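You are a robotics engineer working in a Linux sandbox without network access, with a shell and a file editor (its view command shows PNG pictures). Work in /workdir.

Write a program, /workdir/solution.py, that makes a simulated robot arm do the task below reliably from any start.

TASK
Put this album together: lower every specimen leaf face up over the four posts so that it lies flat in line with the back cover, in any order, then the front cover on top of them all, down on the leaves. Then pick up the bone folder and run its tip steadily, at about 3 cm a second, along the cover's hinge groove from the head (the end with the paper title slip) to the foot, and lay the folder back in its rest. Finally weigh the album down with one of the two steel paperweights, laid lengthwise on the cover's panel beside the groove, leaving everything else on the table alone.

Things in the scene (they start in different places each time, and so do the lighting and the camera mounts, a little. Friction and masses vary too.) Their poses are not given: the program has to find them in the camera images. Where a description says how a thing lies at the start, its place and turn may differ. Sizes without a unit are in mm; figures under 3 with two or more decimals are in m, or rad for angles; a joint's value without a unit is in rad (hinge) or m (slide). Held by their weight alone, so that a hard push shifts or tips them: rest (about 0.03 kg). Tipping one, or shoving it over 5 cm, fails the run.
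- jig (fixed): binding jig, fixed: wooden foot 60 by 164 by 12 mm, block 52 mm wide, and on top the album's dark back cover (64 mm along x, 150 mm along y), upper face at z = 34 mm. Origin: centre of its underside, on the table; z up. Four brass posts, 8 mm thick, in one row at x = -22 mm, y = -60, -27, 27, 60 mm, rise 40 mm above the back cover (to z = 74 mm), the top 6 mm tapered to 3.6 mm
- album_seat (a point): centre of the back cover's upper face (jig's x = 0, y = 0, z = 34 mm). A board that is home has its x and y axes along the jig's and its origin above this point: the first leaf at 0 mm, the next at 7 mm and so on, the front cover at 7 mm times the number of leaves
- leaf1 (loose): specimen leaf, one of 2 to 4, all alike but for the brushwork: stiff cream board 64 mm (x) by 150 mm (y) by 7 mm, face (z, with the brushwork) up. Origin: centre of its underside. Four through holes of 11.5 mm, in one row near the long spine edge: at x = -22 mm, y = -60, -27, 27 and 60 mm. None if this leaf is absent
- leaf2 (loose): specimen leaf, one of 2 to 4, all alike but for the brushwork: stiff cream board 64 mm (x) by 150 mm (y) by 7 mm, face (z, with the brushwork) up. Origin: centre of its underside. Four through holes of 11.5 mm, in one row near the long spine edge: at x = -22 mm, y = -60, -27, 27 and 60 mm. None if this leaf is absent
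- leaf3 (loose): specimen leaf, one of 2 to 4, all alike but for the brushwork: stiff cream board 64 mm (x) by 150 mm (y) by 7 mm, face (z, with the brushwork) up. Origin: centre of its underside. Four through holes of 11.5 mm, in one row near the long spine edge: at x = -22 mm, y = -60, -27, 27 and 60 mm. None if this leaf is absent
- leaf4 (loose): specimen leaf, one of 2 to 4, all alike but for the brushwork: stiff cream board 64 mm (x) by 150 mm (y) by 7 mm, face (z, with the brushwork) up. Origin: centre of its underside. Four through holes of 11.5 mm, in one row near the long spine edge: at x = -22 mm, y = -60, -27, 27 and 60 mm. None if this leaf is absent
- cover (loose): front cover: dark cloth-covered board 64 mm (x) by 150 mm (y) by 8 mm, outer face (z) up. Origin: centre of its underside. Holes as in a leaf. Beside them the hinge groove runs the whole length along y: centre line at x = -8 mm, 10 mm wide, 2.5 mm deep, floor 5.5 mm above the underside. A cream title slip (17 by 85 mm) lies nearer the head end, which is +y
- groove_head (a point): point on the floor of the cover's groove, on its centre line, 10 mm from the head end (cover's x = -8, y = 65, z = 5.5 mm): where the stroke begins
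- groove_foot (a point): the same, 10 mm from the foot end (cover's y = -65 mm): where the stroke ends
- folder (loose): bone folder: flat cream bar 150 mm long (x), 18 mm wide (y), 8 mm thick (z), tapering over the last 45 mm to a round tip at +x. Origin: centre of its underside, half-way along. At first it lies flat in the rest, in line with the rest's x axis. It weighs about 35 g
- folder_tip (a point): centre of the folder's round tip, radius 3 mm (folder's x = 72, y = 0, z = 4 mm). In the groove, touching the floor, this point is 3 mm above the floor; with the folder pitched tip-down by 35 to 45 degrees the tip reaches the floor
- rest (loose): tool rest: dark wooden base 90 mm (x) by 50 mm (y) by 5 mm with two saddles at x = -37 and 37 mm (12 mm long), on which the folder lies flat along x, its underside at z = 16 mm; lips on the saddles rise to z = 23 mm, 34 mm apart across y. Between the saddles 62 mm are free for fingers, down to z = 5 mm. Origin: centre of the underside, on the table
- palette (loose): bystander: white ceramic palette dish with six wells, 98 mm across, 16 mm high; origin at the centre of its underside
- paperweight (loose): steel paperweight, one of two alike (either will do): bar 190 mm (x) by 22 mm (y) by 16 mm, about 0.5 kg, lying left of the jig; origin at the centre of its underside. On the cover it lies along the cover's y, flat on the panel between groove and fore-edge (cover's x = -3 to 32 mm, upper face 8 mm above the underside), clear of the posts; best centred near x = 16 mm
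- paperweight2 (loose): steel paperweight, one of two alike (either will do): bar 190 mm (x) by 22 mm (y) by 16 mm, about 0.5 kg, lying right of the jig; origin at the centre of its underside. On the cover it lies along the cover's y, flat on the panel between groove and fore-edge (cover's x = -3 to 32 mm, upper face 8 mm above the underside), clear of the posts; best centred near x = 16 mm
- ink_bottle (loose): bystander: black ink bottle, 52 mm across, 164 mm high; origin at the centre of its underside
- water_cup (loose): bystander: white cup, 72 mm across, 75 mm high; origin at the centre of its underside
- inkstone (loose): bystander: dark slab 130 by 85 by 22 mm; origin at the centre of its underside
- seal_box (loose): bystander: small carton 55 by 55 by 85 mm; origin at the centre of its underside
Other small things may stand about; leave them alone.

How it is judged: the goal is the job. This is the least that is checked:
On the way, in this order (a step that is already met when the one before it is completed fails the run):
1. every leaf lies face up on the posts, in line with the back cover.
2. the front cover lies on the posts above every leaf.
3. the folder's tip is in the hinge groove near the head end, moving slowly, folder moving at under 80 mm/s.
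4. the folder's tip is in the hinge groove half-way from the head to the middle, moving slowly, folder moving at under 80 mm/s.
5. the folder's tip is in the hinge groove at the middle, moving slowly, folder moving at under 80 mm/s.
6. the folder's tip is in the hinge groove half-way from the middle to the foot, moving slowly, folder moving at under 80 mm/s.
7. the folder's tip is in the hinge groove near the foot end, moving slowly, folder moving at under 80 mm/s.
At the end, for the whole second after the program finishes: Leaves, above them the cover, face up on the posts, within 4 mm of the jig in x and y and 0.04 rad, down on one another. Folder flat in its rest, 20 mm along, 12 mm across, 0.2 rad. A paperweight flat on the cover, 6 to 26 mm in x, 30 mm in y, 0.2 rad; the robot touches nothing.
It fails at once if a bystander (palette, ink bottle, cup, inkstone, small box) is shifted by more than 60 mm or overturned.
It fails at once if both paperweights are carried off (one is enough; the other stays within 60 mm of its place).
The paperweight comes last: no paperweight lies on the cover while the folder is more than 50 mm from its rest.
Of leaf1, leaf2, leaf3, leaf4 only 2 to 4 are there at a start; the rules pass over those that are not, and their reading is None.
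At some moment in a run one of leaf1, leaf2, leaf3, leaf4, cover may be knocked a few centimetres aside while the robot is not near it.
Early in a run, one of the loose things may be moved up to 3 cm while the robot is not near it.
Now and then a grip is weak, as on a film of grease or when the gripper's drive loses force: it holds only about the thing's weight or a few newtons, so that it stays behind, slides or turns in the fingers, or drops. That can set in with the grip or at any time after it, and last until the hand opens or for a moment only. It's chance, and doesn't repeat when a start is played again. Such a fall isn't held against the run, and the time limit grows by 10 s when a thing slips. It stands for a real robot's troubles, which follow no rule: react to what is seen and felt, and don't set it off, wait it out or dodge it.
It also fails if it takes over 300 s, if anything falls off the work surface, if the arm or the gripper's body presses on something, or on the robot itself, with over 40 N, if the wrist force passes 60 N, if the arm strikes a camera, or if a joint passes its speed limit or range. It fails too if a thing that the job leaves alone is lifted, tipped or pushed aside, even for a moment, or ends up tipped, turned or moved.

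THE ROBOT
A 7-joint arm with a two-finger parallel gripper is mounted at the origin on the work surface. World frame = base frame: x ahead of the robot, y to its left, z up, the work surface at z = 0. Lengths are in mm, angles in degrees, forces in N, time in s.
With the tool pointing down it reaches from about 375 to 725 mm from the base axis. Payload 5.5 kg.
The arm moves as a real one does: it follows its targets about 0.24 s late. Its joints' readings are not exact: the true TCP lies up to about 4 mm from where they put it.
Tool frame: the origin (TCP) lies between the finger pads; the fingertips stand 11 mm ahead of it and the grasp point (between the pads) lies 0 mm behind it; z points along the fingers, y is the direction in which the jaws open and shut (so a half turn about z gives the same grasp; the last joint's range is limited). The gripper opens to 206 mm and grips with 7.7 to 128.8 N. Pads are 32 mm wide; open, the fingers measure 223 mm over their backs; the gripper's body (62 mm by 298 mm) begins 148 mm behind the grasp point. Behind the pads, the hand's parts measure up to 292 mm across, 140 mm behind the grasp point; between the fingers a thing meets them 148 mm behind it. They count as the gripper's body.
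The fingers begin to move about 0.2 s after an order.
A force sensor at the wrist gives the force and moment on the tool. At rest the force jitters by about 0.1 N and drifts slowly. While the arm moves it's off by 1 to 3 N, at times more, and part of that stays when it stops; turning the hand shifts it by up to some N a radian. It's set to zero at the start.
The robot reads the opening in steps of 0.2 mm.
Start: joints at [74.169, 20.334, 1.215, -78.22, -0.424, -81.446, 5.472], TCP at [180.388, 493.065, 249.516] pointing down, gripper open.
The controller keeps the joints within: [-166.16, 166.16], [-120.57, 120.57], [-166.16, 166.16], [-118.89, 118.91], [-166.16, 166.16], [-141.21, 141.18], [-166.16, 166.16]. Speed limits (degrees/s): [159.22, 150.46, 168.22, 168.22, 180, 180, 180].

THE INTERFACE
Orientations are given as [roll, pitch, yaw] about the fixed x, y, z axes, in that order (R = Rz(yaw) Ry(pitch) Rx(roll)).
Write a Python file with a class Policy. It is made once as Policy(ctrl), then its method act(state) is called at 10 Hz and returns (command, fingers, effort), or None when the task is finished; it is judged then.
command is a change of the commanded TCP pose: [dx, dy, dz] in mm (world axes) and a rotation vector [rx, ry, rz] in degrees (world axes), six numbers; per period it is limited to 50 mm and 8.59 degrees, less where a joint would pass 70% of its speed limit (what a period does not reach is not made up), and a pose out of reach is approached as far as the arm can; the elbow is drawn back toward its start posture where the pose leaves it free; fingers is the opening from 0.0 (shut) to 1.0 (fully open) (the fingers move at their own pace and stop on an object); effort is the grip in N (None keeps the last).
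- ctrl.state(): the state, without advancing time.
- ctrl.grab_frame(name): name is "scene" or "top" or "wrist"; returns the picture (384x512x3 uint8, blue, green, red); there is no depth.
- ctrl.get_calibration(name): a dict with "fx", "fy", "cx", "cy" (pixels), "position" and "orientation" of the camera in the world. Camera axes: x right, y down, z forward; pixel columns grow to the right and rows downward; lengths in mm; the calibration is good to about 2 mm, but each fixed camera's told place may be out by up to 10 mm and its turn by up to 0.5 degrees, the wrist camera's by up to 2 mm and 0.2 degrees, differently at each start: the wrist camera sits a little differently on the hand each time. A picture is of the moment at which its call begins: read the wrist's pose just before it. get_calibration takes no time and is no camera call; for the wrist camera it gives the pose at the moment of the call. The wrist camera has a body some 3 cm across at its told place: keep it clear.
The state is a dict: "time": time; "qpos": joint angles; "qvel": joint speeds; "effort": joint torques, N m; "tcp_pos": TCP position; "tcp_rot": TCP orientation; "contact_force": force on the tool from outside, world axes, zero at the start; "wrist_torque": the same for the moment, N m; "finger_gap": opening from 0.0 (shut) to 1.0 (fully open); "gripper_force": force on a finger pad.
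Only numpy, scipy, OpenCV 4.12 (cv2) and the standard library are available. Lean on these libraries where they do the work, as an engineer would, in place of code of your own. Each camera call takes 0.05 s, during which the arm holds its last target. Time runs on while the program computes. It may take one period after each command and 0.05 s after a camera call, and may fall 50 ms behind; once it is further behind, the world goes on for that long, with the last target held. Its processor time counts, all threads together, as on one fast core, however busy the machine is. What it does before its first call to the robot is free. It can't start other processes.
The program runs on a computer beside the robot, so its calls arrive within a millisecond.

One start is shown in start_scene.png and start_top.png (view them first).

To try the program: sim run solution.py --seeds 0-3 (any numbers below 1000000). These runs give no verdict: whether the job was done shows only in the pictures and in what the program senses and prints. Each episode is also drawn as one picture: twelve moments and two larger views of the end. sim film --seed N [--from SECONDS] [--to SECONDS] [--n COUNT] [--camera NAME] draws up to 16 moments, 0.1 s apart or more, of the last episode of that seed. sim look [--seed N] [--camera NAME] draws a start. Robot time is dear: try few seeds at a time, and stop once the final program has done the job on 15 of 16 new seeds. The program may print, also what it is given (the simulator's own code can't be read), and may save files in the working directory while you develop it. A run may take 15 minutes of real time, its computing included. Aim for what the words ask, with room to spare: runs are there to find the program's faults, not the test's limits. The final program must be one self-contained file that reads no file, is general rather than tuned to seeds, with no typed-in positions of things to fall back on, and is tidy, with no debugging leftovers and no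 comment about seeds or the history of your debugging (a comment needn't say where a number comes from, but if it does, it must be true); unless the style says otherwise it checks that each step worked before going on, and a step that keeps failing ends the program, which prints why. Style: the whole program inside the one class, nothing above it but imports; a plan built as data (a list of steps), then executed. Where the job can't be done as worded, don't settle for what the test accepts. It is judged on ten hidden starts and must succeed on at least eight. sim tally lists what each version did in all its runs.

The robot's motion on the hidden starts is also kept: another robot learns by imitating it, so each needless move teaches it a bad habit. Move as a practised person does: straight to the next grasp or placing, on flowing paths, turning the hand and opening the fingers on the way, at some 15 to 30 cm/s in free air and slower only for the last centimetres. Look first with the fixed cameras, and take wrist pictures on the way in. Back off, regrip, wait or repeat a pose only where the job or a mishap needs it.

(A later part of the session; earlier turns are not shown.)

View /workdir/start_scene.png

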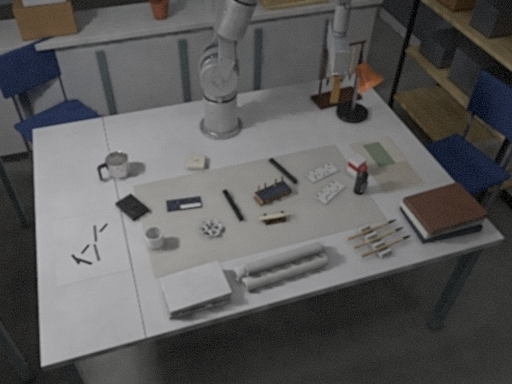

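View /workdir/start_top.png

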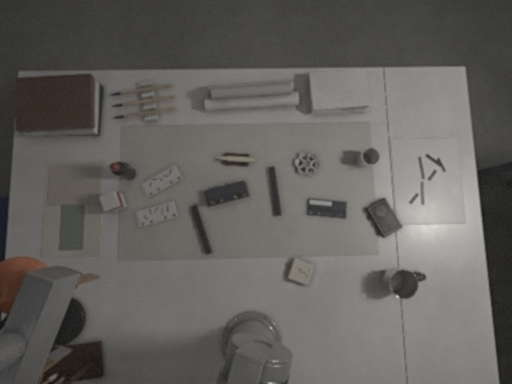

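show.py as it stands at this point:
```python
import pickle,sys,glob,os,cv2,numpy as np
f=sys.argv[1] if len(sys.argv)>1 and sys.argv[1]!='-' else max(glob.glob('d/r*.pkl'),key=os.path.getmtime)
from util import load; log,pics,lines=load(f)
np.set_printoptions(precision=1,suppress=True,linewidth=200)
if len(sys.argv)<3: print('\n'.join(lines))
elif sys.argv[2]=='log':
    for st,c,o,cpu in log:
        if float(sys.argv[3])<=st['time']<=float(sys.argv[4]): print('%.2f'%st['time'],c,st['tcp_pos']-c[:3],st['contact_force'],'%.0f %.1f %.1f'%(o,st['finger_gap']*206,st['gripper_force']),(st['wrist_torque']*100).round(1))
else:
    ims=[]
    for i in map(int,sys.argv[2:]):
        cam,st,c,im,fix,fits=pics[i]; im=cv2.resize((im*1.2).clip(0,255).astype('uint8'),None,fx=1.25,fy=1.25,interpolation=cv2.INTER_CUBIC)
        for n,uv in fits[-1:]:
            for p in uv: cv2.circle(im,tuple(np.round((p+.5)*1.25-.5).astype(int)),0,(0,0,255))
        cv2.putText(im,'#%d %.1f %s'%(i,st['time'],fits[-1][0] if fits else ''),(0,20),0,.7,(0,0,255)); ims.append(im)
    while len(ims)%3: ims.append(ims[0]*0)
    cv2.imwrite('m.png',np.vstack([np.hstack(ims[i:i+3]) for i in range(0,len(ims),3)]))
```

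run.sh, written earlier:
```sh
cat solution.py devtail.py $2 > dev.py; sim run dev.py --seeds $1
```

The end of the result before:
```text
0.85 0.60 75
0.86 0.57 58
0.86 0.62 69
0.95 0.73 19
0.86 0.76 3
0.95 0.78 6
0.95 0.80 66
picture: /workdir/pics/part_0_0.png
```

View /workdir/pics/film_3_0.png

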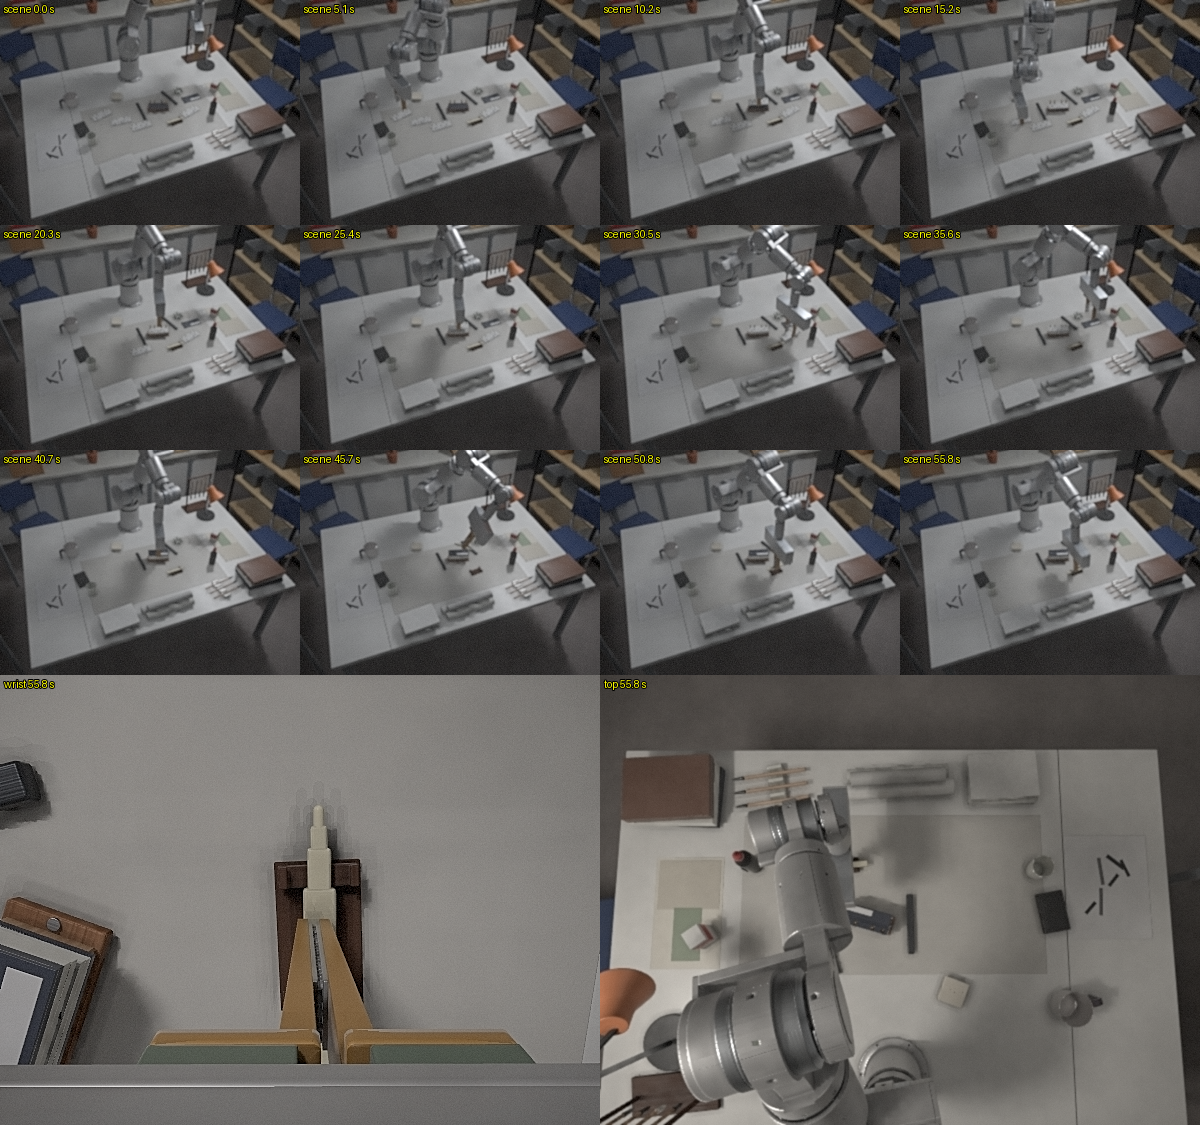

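```bash
cd /workdir; sh run.sh 2; python3 show.py
```

```text
seed 2: ran (67.58 s, 0.62 s of it while the program computed)
  peaks (forces smoothed over 0.04 s; joint_speed as a share of its limit): {'wrist_N': 30.19, 'joint_speed': 0.33}
  printed:
    d/r219254311.pkl
    29.8 s: pick cover: the fingers closed to 1 mm
    50.2 s: lay_in_rest folder: it has turned in the fingers
    66.1 s: album of 3 leaves finished
seed 2 drawn, picture: /workdir/pics/film_4_2.png
1 run
0.0 bottle [651.22 433.18 164.  ] jig [434.33 -47.24  -0.  ] [('cover', array([514., 365.]), 16), ('weight', array([ 579., -120.]), -2), ('weight', array([594., 245.]), 17), ('folder', array([556.,  62.]), 74), ('leaf', array([ 352., -288.]), -21), ('leaf', array([ 652., -273.]), -4), ('leaf', array([ 474., -259.]), -9)]
0.0 CPU 0.47
3.4    cal q 0.99 gap 90.0 [ 1.2   0.51 -0.95]
3.4    fit measure_jig #1 q 0.90 [420.96 -55.28  -4.77] yaw -14.38 tilt 0.0 d [ 1.01 -3.07 -4.77] rel [-26.43  28.04 146.53]
3.6    cal q 0.99 gap 90.0 [ 1.19  0.5  -1.26]
3.6    fit measure_jig #2 q 0.92 [422.   -52.76  -2.13] yaw -14.36 tilt 0.0 d [0.38 2.7  2.63] rel [ 19.81  16.43 139.96]
3.7 PICK leaf
4.3    fit sight #3 q 1.00 [ 339.79 -288.59   -0.  ] yaw -21.94 tilt 0.0 d [-1.79  5.46 -0.  ] rel [-27.65   4.31 113.69]
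4.3    fit sight #3 q 1.00 [ 339.79 -288.59   -0.  ] yaw -21.94 tilt 0.0 d [ 0.21 -0.54 -0.  ] rel [-27.65   4.31 113.69]
4.3    hold [ 0.   0.  12.8] lean 0
4.5    cal q 1.00 gap 92.0 [ 1.15  0.5  -1.6 ]
4.5    fit refine #4 q 1.00 [ 340.05 -288.46   -1.39] yaw -21.86 tilt 0.0 d [ 0.19  0.22 -1.39] rel [ -4.94   2.99 107.6 ]
5.7    lower left 0.9 dF [2.01 1.88 2.14] err [0.53 0.65 0.92]
6.0    fit pick #5 q 1.00 [ 340.32 -287.86   -1.39] yaw -21.95 tilt 0.0 d [ 0.03  0.66 -0.  ] rel [-0.67  0.04 12.7 ]
6.0 CARRY leaf
7.5    fit check_hold #6 q 0.90 [ 385.92 -154.43   93.25] yaw -17.90 tilt 0.7 d [-0.04  0.02 -0.13] rel [-0.66 -0.   12.83]
9.6    lower left 1.4 dF [ 2.13  7.37 16.67] err [ 0.38  1.02 -0.3 ]
10.4    fit release #7 q 0.89 [421.96 -53.18  32.48] yaw -14.52 tilt 1.3 d [ 0.14 -0.17 -0.09] rel [-1.01  1.6  40.79]
10.4    accept True [0.25 0.93 1.93] yaw -0.16 tilt 1.3
10.4 PICK leaf
12.1    fit sight #8 q 0.99 [ 639.15 -273.45   -0.  ] yaw -4.55 tilt 0.0 d [-0.81  5.98 -0.  ] rel [-19.75  30.88 110.74]
12.1    fit sight #8 q 1.00 [ 639.14 -273.45   -0.  ] yaw -4.55 tilt 0.0 d [-0.82 -0.02 -0.  ] rel [-19.75  30.87 110.74]
12.1    hold [ 0.   0.  12.8] lean 0
12.3    cal q 0.99 gap 92.0 [ 1.1   0.49 -1.3 ]
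12.3    fit refine #9 q 0.99 [ 638.88 -273.38   -2.49] yaw -4.59 tilt 0.0 d [-0.26  0.05 -2.48] rel [ 0.78  6.39 99.98]
13.6    lower left 1.2 dF [1.87 1.83 1.08] err [0.44 0.33 1.15]
13.9    fit pick #10 q 0.94 [ 639.65 -273.09   -2.49] yaw -4.58 tilt 0.0 d [ 0.75  0.35 -0.  ] rel [-1.92  0.   13.12]
13.9 CARRY leaf
15.6    fit check_hold #11 q 0.82 [ 486.05 -121.25   93.44] yaw -11.26 tilt 0.4 d [-0.   -0.11 -0.2 ] rel [-2.03  0.   13.33]
17.5    lower left 1.0 dF [ 2.75  7.73 26.75] err [-0.18  1.15 -0.3 ]
18.3    fit release #12 q 0.89 [421.38 -52.93  39.37] yaw -14.61 tilt 1.3 d [ 0.11 -0.05  0.24] rel [-3.    0.99 37.91]
18.3    accept True [-0.37  1.04  1.83] yaw -0.25 tilt 1.3
18.3 PICK leaf
19.4    fit sight #13 q 1.00 [ 461.36 -259.88   -0.  ] yaw -9.04 tilt 0.0 d [-0.57  5.61 -0.  ] rel [-28.31  11.83 113.13]
19.4    fit sight #13 q 1.00 [ 461.36 -259.87   -0.  ] yaw -9.05 tilt 0.0 d [-0.57 -0.38 -0.  ] rel [-28.3   11.83 113.13]
19.4    hold [ 0.   0.  12.8] lean 0
19.6    cal q 0.99 gap 92.0 [ 1.1   0.5  -1.52]
19.6    fit refine #14 q 1.00 [ 461.3  -259.7    -1.45] yaw -9.09 tilt 0.0 d [-0.08  0.17 -1.44] rel [ -5.79   3.47 108.23]
20.7    lower left 1.3 dF [1.65 2.35 2.07] err [0.6  0.16 1.26]
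21.0    fit pick #15 q 0.99 [ 461.81 -259.09   -1.45] yaw -9.07 tilt 0.0 d [ 0.4   0.68 -0.  ] rel [-0.33  0.02 13.31]
21.0 CARRY leaf
22.6    fit check_hold #16 q 0.89 [ 435.89 -136.08   91.91] yaw -12.00 tilt 0.8 d [ 0.06 -0.11 -0.5 ] rel [-0.43  0.08 13.81]
24.1    lower left 1.3 dF [ 2.36  7.06 23.06] err [-0.28  1.06 -0.3 ]
24.9    fit release #17 q 0.92 [421.24 -52.89  46.87] yaw -14.69 tilt 1.5 d [0.04 0.07 0.45] rel [-1.17  0.72 36.66]
24.9    accept True [-0.51  1.04  2.32] yaw -0.34 tilt 1.5
24.9 PICK cover
27.1    fit sight #19 q 0.71 [502.58 359.69   0.  ] yaw 15.92 tilt 0.0 d [1.76 0.53 0.  ] rel [ 30.6   14.97 112.51]
27.1    fit sight #19 q 0.71 [502.57 359.69   0.  ] yaw 15.92 tilt 0.0 d [-0.24 -1.47  0.  ] rel [ 30.6   14.97 112.51]
27.1    hold [ -0.   -32.    14.87] lean 7
27.7    cal q 0.99 gap 92.0 [ 1.22  0.38 -1.75]
27.7    fit refine #20 q 0.80 [501.68 359.24   3.77] yaw 15.75 tilt 0.0 d [-0.98 -0.18  3.77] rel [16.54  1.75 66.57]
28.8    lower left 0.8 dF [2.2  2.35 2.11] err [-0.04  0.29  0.84]
29.8 RECOVER cover
31.7    accept False [-31.49 412.91 -49.28] yaw 20.67 tilt 0.0
31.7 found [493.37 353.8    2.27] 6.309874674022728 0.0 False
31.7 PICK cover
31.7 CPU 0.12
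32.0    fit sight #23 q 0.92 [493.45 353.74   2.27] yaw 6.27 tilt 0.0 d [ 0.07 -0.07  0.  ] rel [ -2.76  -9.08 148.04]
32.0    fit sight #23 q 0.92 [493.45 353.74   2.27] yaw 6.27 tilt 0.0 d [ 0.07 -0.07  0.  ] rel [ -2.76  -9.08 148.04]
32.0    hold [ -0. -16.  13.] lean 0
32.5    cal q 0.98 gap 92.2 [ 1.24  0.39 -1.9 ]
32.5    fit refine #24 q 0.96 [493.53 353.22  -0.36] yaw 6.19 tilt 0.0 d [ 0.01 -0.53 -2.63] rel [  8.73  -5.42 108.08]
33.6    lower left 1.1 dF [0.87 1.62 2.97] err [0.32 0.46 1.13]
33.9    fit pick #25 q 0.88 [493.44 353.95  -0.36] yaw 6.30 tilt 0.0 d [-0.01  0.74 -0.  ] rel [16.29 -0.39 13.67]
33.9 CARRY cover
36.1    fit check_hold #26 q 0.98 [434.96  39.67  91.1 ] yaw -9.68 tilt 1.5 d [ 0.24 -0.15 -1.19] rel [16.14 -0.15 14.86]
37.7    lower left 3.0 dF [ 2.94  7.81 23.66] err [-0.29  1.15 -0.3 ]
38.5    fit release #27 q 0.96 [421.93 -53.29  54.2 ] yaw -14.61 tilt 0.6 d [ 0.84 -0.24 -0.98] rel [16.81  0.25 38.8 ]
38.5    accept True [0.26 0.82 2.65] yaw -0.25 tilt 0.6
38.5 PICK folder
39.5    fit sight #28 q 0.92 [543.73  59.6   16.  ] yaw 73.61 tilt 0.0 d [4.33 0.59 0.  ] rel [43.06 19.35 95.33]
39.5    fit sight #28 q 0.92 [543.74  59.6   16.  ] yaw 73.62 tilt 0.0 d [0.33 0.59 0.  ] rel [43.06 19.35 95.33]
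39.5    fit sight #28 q 0.44 [543.31  58.18  16.  ] yaw -106.45 tilt 0.0 d [-2.86 -0.6  -0.  ] rel [41.58 19.32 95.32]
39.5    fit sight #28 q 0.42 [543.32  58.21  16.  ] yaw -106.46 tilt 0.0 d [ 1.12 -0.6  -0.  ] rel [41.61 19.32 95.32]
39.5    hold [0. 0. 5.] lean 0
39.7    fit refine #29 q 0.94 [543.15  58.48  14.27] yaw 73.52 tilt 0.0 d [-1.24  0.25 -0.  ] rel [ 8.97  2.07 89.53]
40.9    lower left 1.5 dF [0.96 2.   3.81] err [0.12 0.35 1.47]
41.1    fit pick #30 q 0.68 [542.56  57.86  14.27] yaw 73.39 tilt 0.0 d [-0.76  0.39 -0.  ] rel [-1.96 -0.12  5.4 ]
41.1 CARRY folder
42.4    fit check_hold #31 q 0.47 [489.12  12.76 128.3 ] yaw 75.80 tilt 18.1 d [ 0.27  0.17 -0.58] rel [-1.69 -0.29  5.98]
42.9    fit crease #32 q 0.97 [424.95 -56.98  53.02] yaw -14.46 tilt 0.0 d [ 3.85 -2.82  0.15] rel [24.06  0.07 80.21]
48.8    fit check_hold #33 q 0.53 [ 391.38 -171.57  105.98] yaw 79.48 tilt 39.9 d [ 0.35 -0.09 -0.02] rel [-1.61 -0.03  5.42]
48.8 CARRY folder
50.2    fit check_hold #34 q 0.36 [486.56 -30.35 136.07] yaw 75.58 tilt 15.4 d [ 0.11  0.15 -0.4 ] rel [-1.85 -0.27  5.8 ]
50.2 RECOVER folder
56.7    lower left 1.2 dF [1.16 0.95 1.28] err [0.16 0.35 1.2 ]
58.1    accept True [-0.2   0.79  3.64] yaw 0.05 tilt 4.0
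58.1 found [542.33  58.51  16.09] 73.57408591015313 8.537736462515939e-07 True
58.1 PICK weight
59.6    fit sight #36 q 0.50 [ 564.24 -124.1    -0.  ] yaw -4.75 tilt 0.0 d [-2.1   2.27 -0.  ] rel [ -7.65  37.88 108.85]
59.6    fit sight #36 q 0.56 [ 564.35 -121.93   -0.  ] yaw -2.29 tilt 0.0 d [-2.08 -1.55 -0.  ] rel [ -6.98  35.81 108.84]
59.6    hold [-16.   0.  15.] lean 0
60.1    fit refine #37 q 0.94 [ 564.57 -120.17   -2.17] yaw -2.11 tilt 0.0 d [ 0.15  1.77 -0.  ] rel [ 5.1  -0.17 79.98]
61.4    lower left 0.9 dF [1.65 0.96 3.24] err [0.   0.35 0.88]
61.7    fit pick #38 q 0.76 [ 565.04 -119.7    -2.17] yaw -2.48 tilt 0.0 d [ 0.45  0.49 -0.  ] rel [17.5  -0.15 13.32]
61.7 CARRY weight
63.8    fit check_hold #39 q 1.00 [475.47 -74.45  90.98] yaw 53.94 tilt 3.6 d [ 0.05  0.04 -1.79] rel [17.56 -0.19 15.12]
65.3    lower left 1.5 dF [0.58 1.54 6.22] err [-0.22  0.42 -0.3 ]
66.1    fit release #40 q 0.86 [441.66 -61.6   64.4 ] yaw 75.28 tilt 0.1 d [-0.65 -1.67  1.59] rel [15.49  2.1  37.  ]
66.1    accept True [-0.29 -1.34  3.37] yaw -0.26 tilt 0.1
```

```bash
cd /workdir; python3 show.py - 1 2 7 19 20 21 26 30 31 32 34 36; python3 show.py - log 7.4 10.6; python3 show.py - log 42.5 49.5
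```

View /workdir/m.png

```text
7.47 [412.7 -79.  105.2 180.   -0.1  74.8] [-26.5 -74.8   0.8] [ 0.7 -1.4  0.1] 0 64.0 15.0 [ 3.1  1.4 -0.5]
7.62 [417.6 -65.  105.2 180.   -0.2  75.3] [-19.  -53.7   0.9] [1.1 0.6 0.1] 0 64.0 15.0 [16.3 -5.4 -1.1]
7.72 [420.6 -56.3 101.5 180.   -0.2  75.6] [-16.2 -45.2   4.6] [-0.1 -0.9 -1.9] 0 64.0 15.0 [ 4.2 -0.2 -0.2]
7.83 [421.6 -53.4  94.  180.   -0.2  75.6] [-12.7 -32.6  11.7] [-1.3 -1.1  0.5] 0 64.0 15.0 [ 4.   0.2 -0.2]
7.92 [421.6 -53.4  90.2 180.   -0.2  75.6] [ -8.2 -18.7  15. ] [-1.2  0.4  0.4] 0 64.0 15.0 [9.3 8.3 0.1]
8.03 [421.6 -53.4  90.2 180.   -0.2  75.6] [-1.2 -8.7 13.7] [0.5 0.9 1.2] 0 64.0 15.0 [12.6 -7.2 -0.4]
8.12 [421.6 -53.4  90.2 180.   -0.2  75.6] [ 1.8 -3.5  9.1] [1.5 1.1 0.9] 0 64.0 15.0 [ 9.4 -6.5  1. ]
8.22 [421.6 -53.4  89.5 180.   -0.2  75.6] [-0.1 -2.   4.6] [-0.5 -0.1 -0.8] 0 64.0 15.0 [3.4 4.5 0.9]
8.32 [421.6 -53.4  87.1 180.   -0.2  75.6] [-1.3 -1.6  4.3] [-0.3  0.1 -0.9] 0 64.0 15.0 [ 0.2  6.2 -0.4]
8.43 [421.6 -53.4  83.5 180.   -0.2  75.6] [-0.3 -1.3  7.5] [ 0.4 -0.5 -0.2] 0 64.0 15.0 [-0.3  2.7  1.2]
8.53 [421.6 -53.4  78.6 180.   -0.2  75.6] [ 0.8 -0.9 11.6] [ 0.8 -0.2 -0.1] 0 64.0 15.0 [ 1.7  1.3 -1. ]
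8.62 [421.6 -53.4  73.1 180.   -0.2  75.6] [ 0.9 -0.7 15.1] [ 0.3 -0.3 -0.4] 0 64.0 15.0 [ 1.7  2.2 -1.9]
8.72 [421.6 -53.4  67.  180.   -0.2  75.6] [ 0.6 -0.8 17.5] [ 1.2 -0.3 -1.3] 0 64.0 15.0 [1.2 3.2 0.3]
8.82 [421.6 -53.4  61.  180.   -0.2  75.6] [ 0.8  0.2 18.9] [1.7 7.1 4.6] 0 64.0 15.0 [233.6 -42.7 -15.1]
8.93 [421.6 -53.4  55.4 180.   -0.2  75.6] [ 1.   0.8 19.2] [1.3 5.7 0.8] 0 64.0 15.0 [167.5 -40.  -11.8]
9.03 [421.6 -53.4  50.6 180.   -0.2  75.6] [ 0.7  1.  18.2] [0.3 2.6 0.2] 0 64.0 15.0 [ 98.3 -23.8  -8.2]
9.12 [421.6 -53.4  47.  180.   -0.2  75.6] [ 0.2  1.3 16. ] [ 0.5 -0.6 -0.5] 0 64.0 15.0 [3.1 1.  0.2]
9.22 [421.6 -53.4  44.6 180.   -0.2  75.6] [-0.1  1.7 12.8] [ 0.9 -0.  -2. ] 0 64.0 15.0 [1.5 3.2 0. ]
9.32 [421.6 -53.4  43.8 180.   -0.2  75.6] [-0.1  1.5  8.8] [ 0.7  0.1 -0.7] 0 64.0 15.0 [0.6 1.7 0.2]
9.43 [421.6 -53.4  43.8 180.   -0.2  75.6] [0.  1.2 5. ] [0.8 3.  0.4] 0 64.0 15.0 [ 78.7 -13.2  -5. ]
9.53 [421.6 -53.4  43.8 180.   -0.2  75.6] [0.2 1.1 2.6] [0.8 4.2 0.1] 0 64.0 15.0 [142.5 -28.6  -9.8]
9.62 [421.6 -53.4  45.6 180.   -0.2  75.6] [ 0.4  1.  -0.3] [-2.3  7.2 15.8] 75 64.0 15.0 [214.7  54.3 -12.6]
9.72 [421.6 -53.4  45.6 180.   -0.2  75.6] [ 0.4  1.  -0.4] [-2.9  8.3 21.6] 75 64.0 15.0 [245.7  82.9  -7.5]
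9.82 [421.6 -53.4  45.6 180.   -0.2  75.6] [ 0.4  1.  -0.4] [-2.8  8.5 22.1] 75 64.0 15.0 [246.   83.1  -8.2]
9.93 [421.6 -53.4  49.9 180.   -0.2  75.6] [ 0.4  0.9 -4.8] [-0.  -0.3  0.3] 75 73.0 0.0 [-0.6  0.2  0.1]
10.03 [421.6 -53.4  61.7 180.   -0.2  75.6] [  0.3   0.8 -16.6] [-0.1  0.2  0.2] 75 74.7 0.0 [-0.9  2.8 -0.3]
10.12 [421.6 -53.4  77.8 180.   -0.2  75.6] [  0.2   0.8 -32.6] [ 1.6 -0.6 -0.2] 75 75.1 0.0 [ -1.4 -16.    1.2]
10.22 [421.6 -53.4  93.9 180.   -0.2  75.6] [ -4.    1.7 -46.1] [-0.9 -0.8 -1.8] 75 75.1 0.0 [-2.5 11.1  0.6]
10.32 [421.6 -53.4 105.7 180.   -0.2  75.6] [ -4.3   1.9 -47.6] [ 0.4 -1.1 -2.2] 75 75.1 0.0 [1.  7.  0.4]
10.43 [423.3 -55.1 110.  180.   -0.2  75.7] [ -2.5   3.  -36.7] [-0.3 -0.5  0.1] 92 75.1 0.0 [-0.5 -2.7  1.3]
10.57 [428.2 -60.2 110.  180.   -0.2  76. ] [ -4.9   7.6 -15.8] [0.3 0.5 0.5] 92 75.1 0.0 [1.9 0.7 0.5]
42.55 [424.  -37.8 134.1 180.1  38.9  79.3] [38.4 35.  -2.6] [-0.3 -0.4 -0.3] 0 17.5 40.0 [105.  -12.5  -4.8]
42.65 [421.  -40.3 134.1 180.1  39.8  79.4] [28.7 27.6 -2.8] [-0.3 -2.4 -1.7] 0 17.5 40.0 [120.5 -21.4  -2. ]
42.75 [421.  -40.3 134.1 180.1  39.8  79.4] [18.3 18.2 -2.3] [-1.   1.2 -0.5] 0 17.5 40.0 [128.9 -23.6  -0.3]
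42.85 [421.7 -41.2 130.8 180.1  39.8  79.5] [ 8.7 11.9  1. ] [-0.7  0.4 -1. ] 0 17.5 40.0 [146.5 -21.8  -4.5]
43.00 [423.2 -43.  122.9 180.1  39.8  79.6] [ 0.7  6.9 10.1] [-0.4 -0.5 -0.4] 0 17.5 40.0 [149.2 -22.4  -4.5]
43.10 [424.  -44.  114.9 180.1  39.8  79.6] [-0.6  5.5 18.4] [-0.3  0.2  0.8] 0 17.5 40.0 [151.1 -30.    1.2]
43.20 [424.  -44.  111.6 180.1  39.8  79.6] [-1.8  2.8 20.3] [-0.7 -0.3  1.8] 0 17.5 40.0 [137.4 -20.3  -3.7]
43.30 [424.  -44.  111.6 180.1  39.8  79.6] [-0.9  2.  13.7] [0.3 0.3 0.7] 0 17.5 40.0 [152.9 -31.1   1.8]
43.40 [424.  -44.  111.6 180.1  39.8  79.6] [-1.1  1.3  7. ] [ 0.5  0.1 -1. ] 0 17.5 40.0 [155.6 -28.5   0.5]
43.50 [424.  -44.  111.6 180.1  39.8  79.6] [-1.1  0.8  3. ] [-0.1 -0.1 -0.8] 0 17.5 40.0 [156.2 -29.1  -0.8]
43.60 [424.  -44.  111.3 180.1  39.8  79.6] [-0.4  1.1  1.9] [ 0.  -0.1 -0.4] 0 17.5 40.0 [154.8 -28.4  -1.1]
43.70 [424.  -44.  110.6 180.1  39.8  79.6] [0.3 1.2 2.3] [-0.2  0.2 -0. ] 0 17.5 40.0 [153.2 -27.9   0.7]
43.80 [424.  -44.  109.9 180.1  39.8  79.6] [0.5 0.8 2.7] [ 0.3  0.6 -0.3] 0 17.5 40.0 [152.2 -28.3   0.6]
43.90 [424.  -44.  109.2 180.1  39.8  79.6] [0.4 0.3 3.1] [ 0.2  0.1 -0. ] 0 17.5 40.0 [152.3 -27.4   0.4]
44.00 [424.  -44.  108.5 180.1  39.8  79.6] [ 0.2 -0.2  3.2] [ 0.1 -0.5 -0.4] 0 17.5 40.0 [151.6 -28.8  -0.2]
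44.10 [424.  -44.  107.8 180.1  39.8  79.6] [ 0.2 -0.5  3.2] [ 0.2 -0.1  0.9] 0 17.5 40.0 [137.2 -24.6   0.4]
44.20 [424.  -44.  107.1 180.1  39.8  79.6] [ 0.1 -0.7  3.3] [-0.1 -0.3  2.7] 0 17.5 40.0 [106.4 -12.8  -2.4]
44.30 [423.6 -45.4 109.6 180.1  39.8  79.6] [0.5 0.5 0.3] [-0.4 -0.4  5.5] 0 17.5 40.0 [63.4 -0.7 -4.9]
44.40 [422.8 -48.3 109.7 180.1  39.8  79.6] [ 1.2  3.2 -0.2] [-0.7 -0.2  7.6] 0 17.5 40.0 [40.7  6.1 -6. ]
44.50 [422.1 -51.3 109.8 180.1  39.8  79.6] [ 1.9  5.9 -0.5] [0.1 1.8 7.4] 0 17.5 40.0 [ 94.5 -11.7  -2.3]
44.60 [421.3 -54.2 109.9 180.1  39.8  79.6] [ 2.5  8.2 -0.9] [0.7 2.9 8.8] 0 17.5 40.0 [ 99.1 -20.4   1.7]
44.70 [420.6 -57.1 110.  180.1  39.8  79.6] [ 2.6  9.7 -1.8] [1.9 3.2 8.6] 0 17.5 40.0 [107.8 -57.5  16.7]
44.80 [419.8 -60.1 110.1 180.1  39.8  79.6] [ 2.4 10.8 -2.8] [2.3 3.2 8.8] 0 17.5 40.0 [107.8 -59.1  19.4]
44.90 [419.1 -63.  110.2 180.1  39.8  79.6] [ 2.2 11.6 -3.2] [0.4 3.4 8.3] 0 17.5 40.0 [127.7 -33.9   4.5]
45.00 [418.3 -65.9 110.3 180.1  39.8  79.6] [ 2.1 11.5 -3.1] [0.4 2.5 6.9] 0 17.5 40.0 [126.3 -26.3   0.6]
45.10 [417.6 -68.8 110.4 180.1  39.8  79.6] [ 2.  11.4 -3. ] [0.7 3.1 7.1] 0 17.5 40.0 [126.9 -28.9   2.1]
45.20 [416.8 -71.8 110.4 180.1  39.8  79.6] [ 2.  11.4 -2.9] [-0.1  2.6  7. ] 0 17.5 40.0 [133.2 -30.    2.6]
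45.30 [416.  -74.7 110.5 180.1  39.8  79.6] [ 2.  11.4 -2.9] [0.5 3.2 6.3] 0 17.5 40.0 [135.2 -29.4   1.9]
45.40 [415.3 -77.6 110.5 180.1  39.8  79.6] [ 2.  11.4 -2.9] [0.3 2.6 6. ] 0 17.5 40.0 [129.  -28.8   2.9]
45.50 [414.5 -80.5 110.5 180.1  39.8  79.6] [ 2.  11.4 -2.8] [-0.2  2.2  5. ] 0 17.5 40.0 [134.5 -28.5   3. ]
45.60 [413.8 -83.5 110.5 180.1  39.8  79.6] [ 2.  11.4 -2.8] [0.2 1.9 5. ] 0 17.5 40.0 [135.7 -29.1   2.2]
45.70 [413.  -86.4 110.6 180.1  39.8  79.6] [ 2.  11.4 -2.7] [0.9 2.4 5.8] 0 17.5 40.0 [131.4 -26.9   1.4]
45.80 [412.3 -89.3 110.6 180.1  39.8  79.6] [ 2.  11.4 -2.7] [-0.7  2.3  5.3] 0 17.5 40.0 [133.9 -27.8   1.9]
45.90 [411.5 -92.3 110.6 180.1  39.8  79.6] [ 2.  11.4 -2.7] [-0.   1.6  5.6] 0 17.5 40.0 [132.  -26.9   2.7]
46.00 [410.8 -95.2 110.6 180.1  39.8  79.6] [ 2.  11.4 -2.7] [0.6 1.8 5.7] 0 17.5 40.0 [132.5 -29.2   1.8]
46.10 [410.  -98.1 110.7 180.1  39.8  79.6] [ 2.  11.4 -2.7] [0.2 2.4 5.6] 0 17.5 40.0 [135.4 -28.8   1.9]
46.20 [ 409.3 -101.   110.7  180.1   39.8   79.6] [ 2.  11.4 -2.7] [1.  2.3 5.1] 0 17.5 40.0 [136.1 -28.3   1. ]
46.30 [ 408.5 -104.   110.7  180.1   39.8   79.6] [ 2.  11.4 -2.7] [0.6 1.8 4.5] 0 17.5 40.0 [133.2 -28.7   1.7]
46.40 [ 407.7 -106.9  110.7  180.1   39.8   79.6] [ 2.1 11.4 -2.6] [-0.1  2.1  4.2] 0 17.5 40.0 [143.8 -27.9   1.4]
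46.50 [ 407.  -109.8  110.6  180.1   39.8   79.6] [ 2.1 10.9 -1.8] [0.1 0.8 1.3] 0 17.5 40.0 [148.6 -27.    0.6]
46.60 [ 406.2 -112.8  110.5  180.1   39.8   79.6] [ 2.1 10.3 -0.7] [ 0.1 -0.7 -0.7] 0 17.5 40.0 [150.1 -26.9   1. ]
46.70 [ 405.5 -115.7  110.4  180.1   39.8   79.6] [ 2.3 10.   0.1] [ 0.1 -0.1 -0.6] 0 17.5 40.0 [150.  -28.   -0.6]
46.80 [ 404.7 -118.6  110.3  180.1   39.8   79.6] [ 2.5 10.   0.4] [-0.6 -0.3 -0.1] 0 17.5 40.0 [151.9 -28.   -0.5]
46.90 [ 404.  -121.5  110.2  180.1   39.8   79.6] [ 2.6 10.   0.5] [ 0.5 -0.2 -0.1] 0 17.5 40.0 [153.6 -27.4   0.3]
47.00 [ 403.2 -124.5  110.1  180.1   39.8   79.6] [ 2.6 10.   0.6] [ 0.9 -0.3 -0.5] 0 17.5 40.0 [151.9 -28.1  -0. ]
47.10 [ 402.5 -127.4  110.   180.1   39.8   79.6] [2.6 9.9 0.7] [-0.3  0.7 -1. ] 0 17.5 40.0 [152.  -26.8   0.7]
47.20 [ 401.7 -130.3  109.9  180.1   39.8   79.6] [2.6 9.9 0.7] [-0.   0.4 -0.8] 0 17.5 40.0 [151.6 -26.9   0.3]
47.30 [ 400.9 -133.2  109.8  180.1   39.8   79.6] [2.6 9.9 0.7] [ 0.   0.5 -0.7] 0 17.5 40.0 [151.4 -27.8   1.6]
47.40 [ 400.2 -136.2  109.7  180.1   39.8   79.6] [2.7 9.9 0.7] [ 0.1 -0.4 -0.4] 0 17.5 40.0 [152.6 -26.8   0.1]
47.50 [ 399.4 -139.1  109.6  180.1   39.8   79.6] [2.6 9.9 0.7] [-0.4  0.7  0. ] 0 17.5 40.0 [152.4 -27.5   0.5]
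47.60 [ 398.7 -142.   109.5  180.1   39.8   79.6] [2.6 9.9 0.7] [-0.5 -0.1 -0. ] 0 17.5 40.0 [151.5 -28.7   1. ]
47.70 [ 397.9 -145.   109.4  180.1   39.8   79.6] [2.7 9.9 0.7] [-0.3  0.8  0.4] 0 17.5 40.0 [152.1 -27.2   0.5]
47.80 [ 397.2 -147.9  109.3  180.1   39.8   79.6] [2.6 9.9 0.7] [-0.1  0.  -0.2] 0 17.5 40.0 [151.4 -27.9  -0.6]
47.90 [ 396.4 -150.8  109.2  180.1   39.8   79.6] [2.7 9.9 0.7] [-0.4  0.4 -0. ] 0 17.5 40.0 [153.3 -26.9   1. ]
48.00 [ 395.7 -153.7  109.1  180.1   39.8   79.6] [2.7 9.9 0.7] [-0.  -0.3 -0.8] 0 17.5 40.0 [151.6 -27.5  -0.5]
48.10 [ 394.9 -156.7  109.   180.1   39.8   79.6] [2.6 9.9 0.7] [ 0.6 -0.6 -0.2] 0 17.5 40.0 [151.6 -26.    1.5]
48.20 [ 394.2 -159.6  108.9  180.1   39.8   79.6] [2.6 9.9 0.7] [-0.4  0.2 -1.2] 0 17.5 40.0 [151.9 -26.6   0.6]
48.30 [ 393.4 -162.5  108.8  180.1   39.8   79.6] [2.7 9.9 0.7] [-0.1  0.5  0.1] 0 17.5 40.0 [150.4 -28.1   1. ]
48.40 [ 392.6 -165.4  108.7  180.1   39.8   79.6] [2.7 9.9 0.8] [0.7 0.6 0.5] 0 17.5 40.0 [149.8 -26.6   0.9]
48.50 [ 391.9 -168.4  108.6  180.1   39.8   79.6] [2.7 9.9 0.8] [0.6 0.7 0.3] 0 17.5 40.0 [150.9 -28.7   1.6]
48.60 [ 391.5 -169.8  108.5  180.1   39.8   79.6] [2.3 8.4 0.8] [ 0.5  0.6 -0.4] 0 17.5 40.0 [149.6 -28.1   1.2]
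48.70 [ 391.5 -169.8  108.4  180.1   39.8   79.6] [1.6 5.5 0.8] [0.3 1.2 0.3] 0 17.5 40.0 [147.9 -28.4   0.5]
48.80 [ 391.5 -169.8  111.5  180.1   39.8   79.6] [ 0.8  2.9 -2.4] [0.6 0.4 0.3] 0 17.5 40.0 [146.6 -28.8   1.3]
48.95 [ 391.5 -169.8  119.7  180.1   39.8   79.6] [  0.1   0.9 -10.7] [0.  0.8 0.8] 0 17.5 40.0 [149.6 -27.2   1.3]
49.05 [ 391.5 -169.8  129.8  180.1   39.8   79.6] [  0.3   0.8 -20.4] [-0.2  0.  -0.5] 0 17.5 40.0 [146.7 -24.3  -0.5]
49.15 [ 393.2 -167.3  138.   180.1   39.4   79.5] [ -1.3  -1.7 -26.6] [ 0.8  1.1 -1.4] 0 17.5 40.0 [166.3 -34.9   4.2]
49.25 [ 398.1 -159.9  141.1  180.1   38.1   79.3] [ -8.3 -11.1 -22.3] [-1.4 -0.5 -0.8] 0 17.5 40.0 [153.4 -20.5  -5.8]
49.35 [ 406.1 -147.9  141.1  180.1   36.    79. ] [-14.1 -22.9 -12.8] [ 0.1  0.  -0.5] 0 17.5 40.0 [144.6 -27.    2.1]
49.45 [ 416.7 -131.8  141.1  180.1   33.2   78.6] [-21.9 -35.6  -5.1] [ 0.4 -0.6 -0.9] 0 17.5 40.0 [144.9 -23.   -1.5]
```

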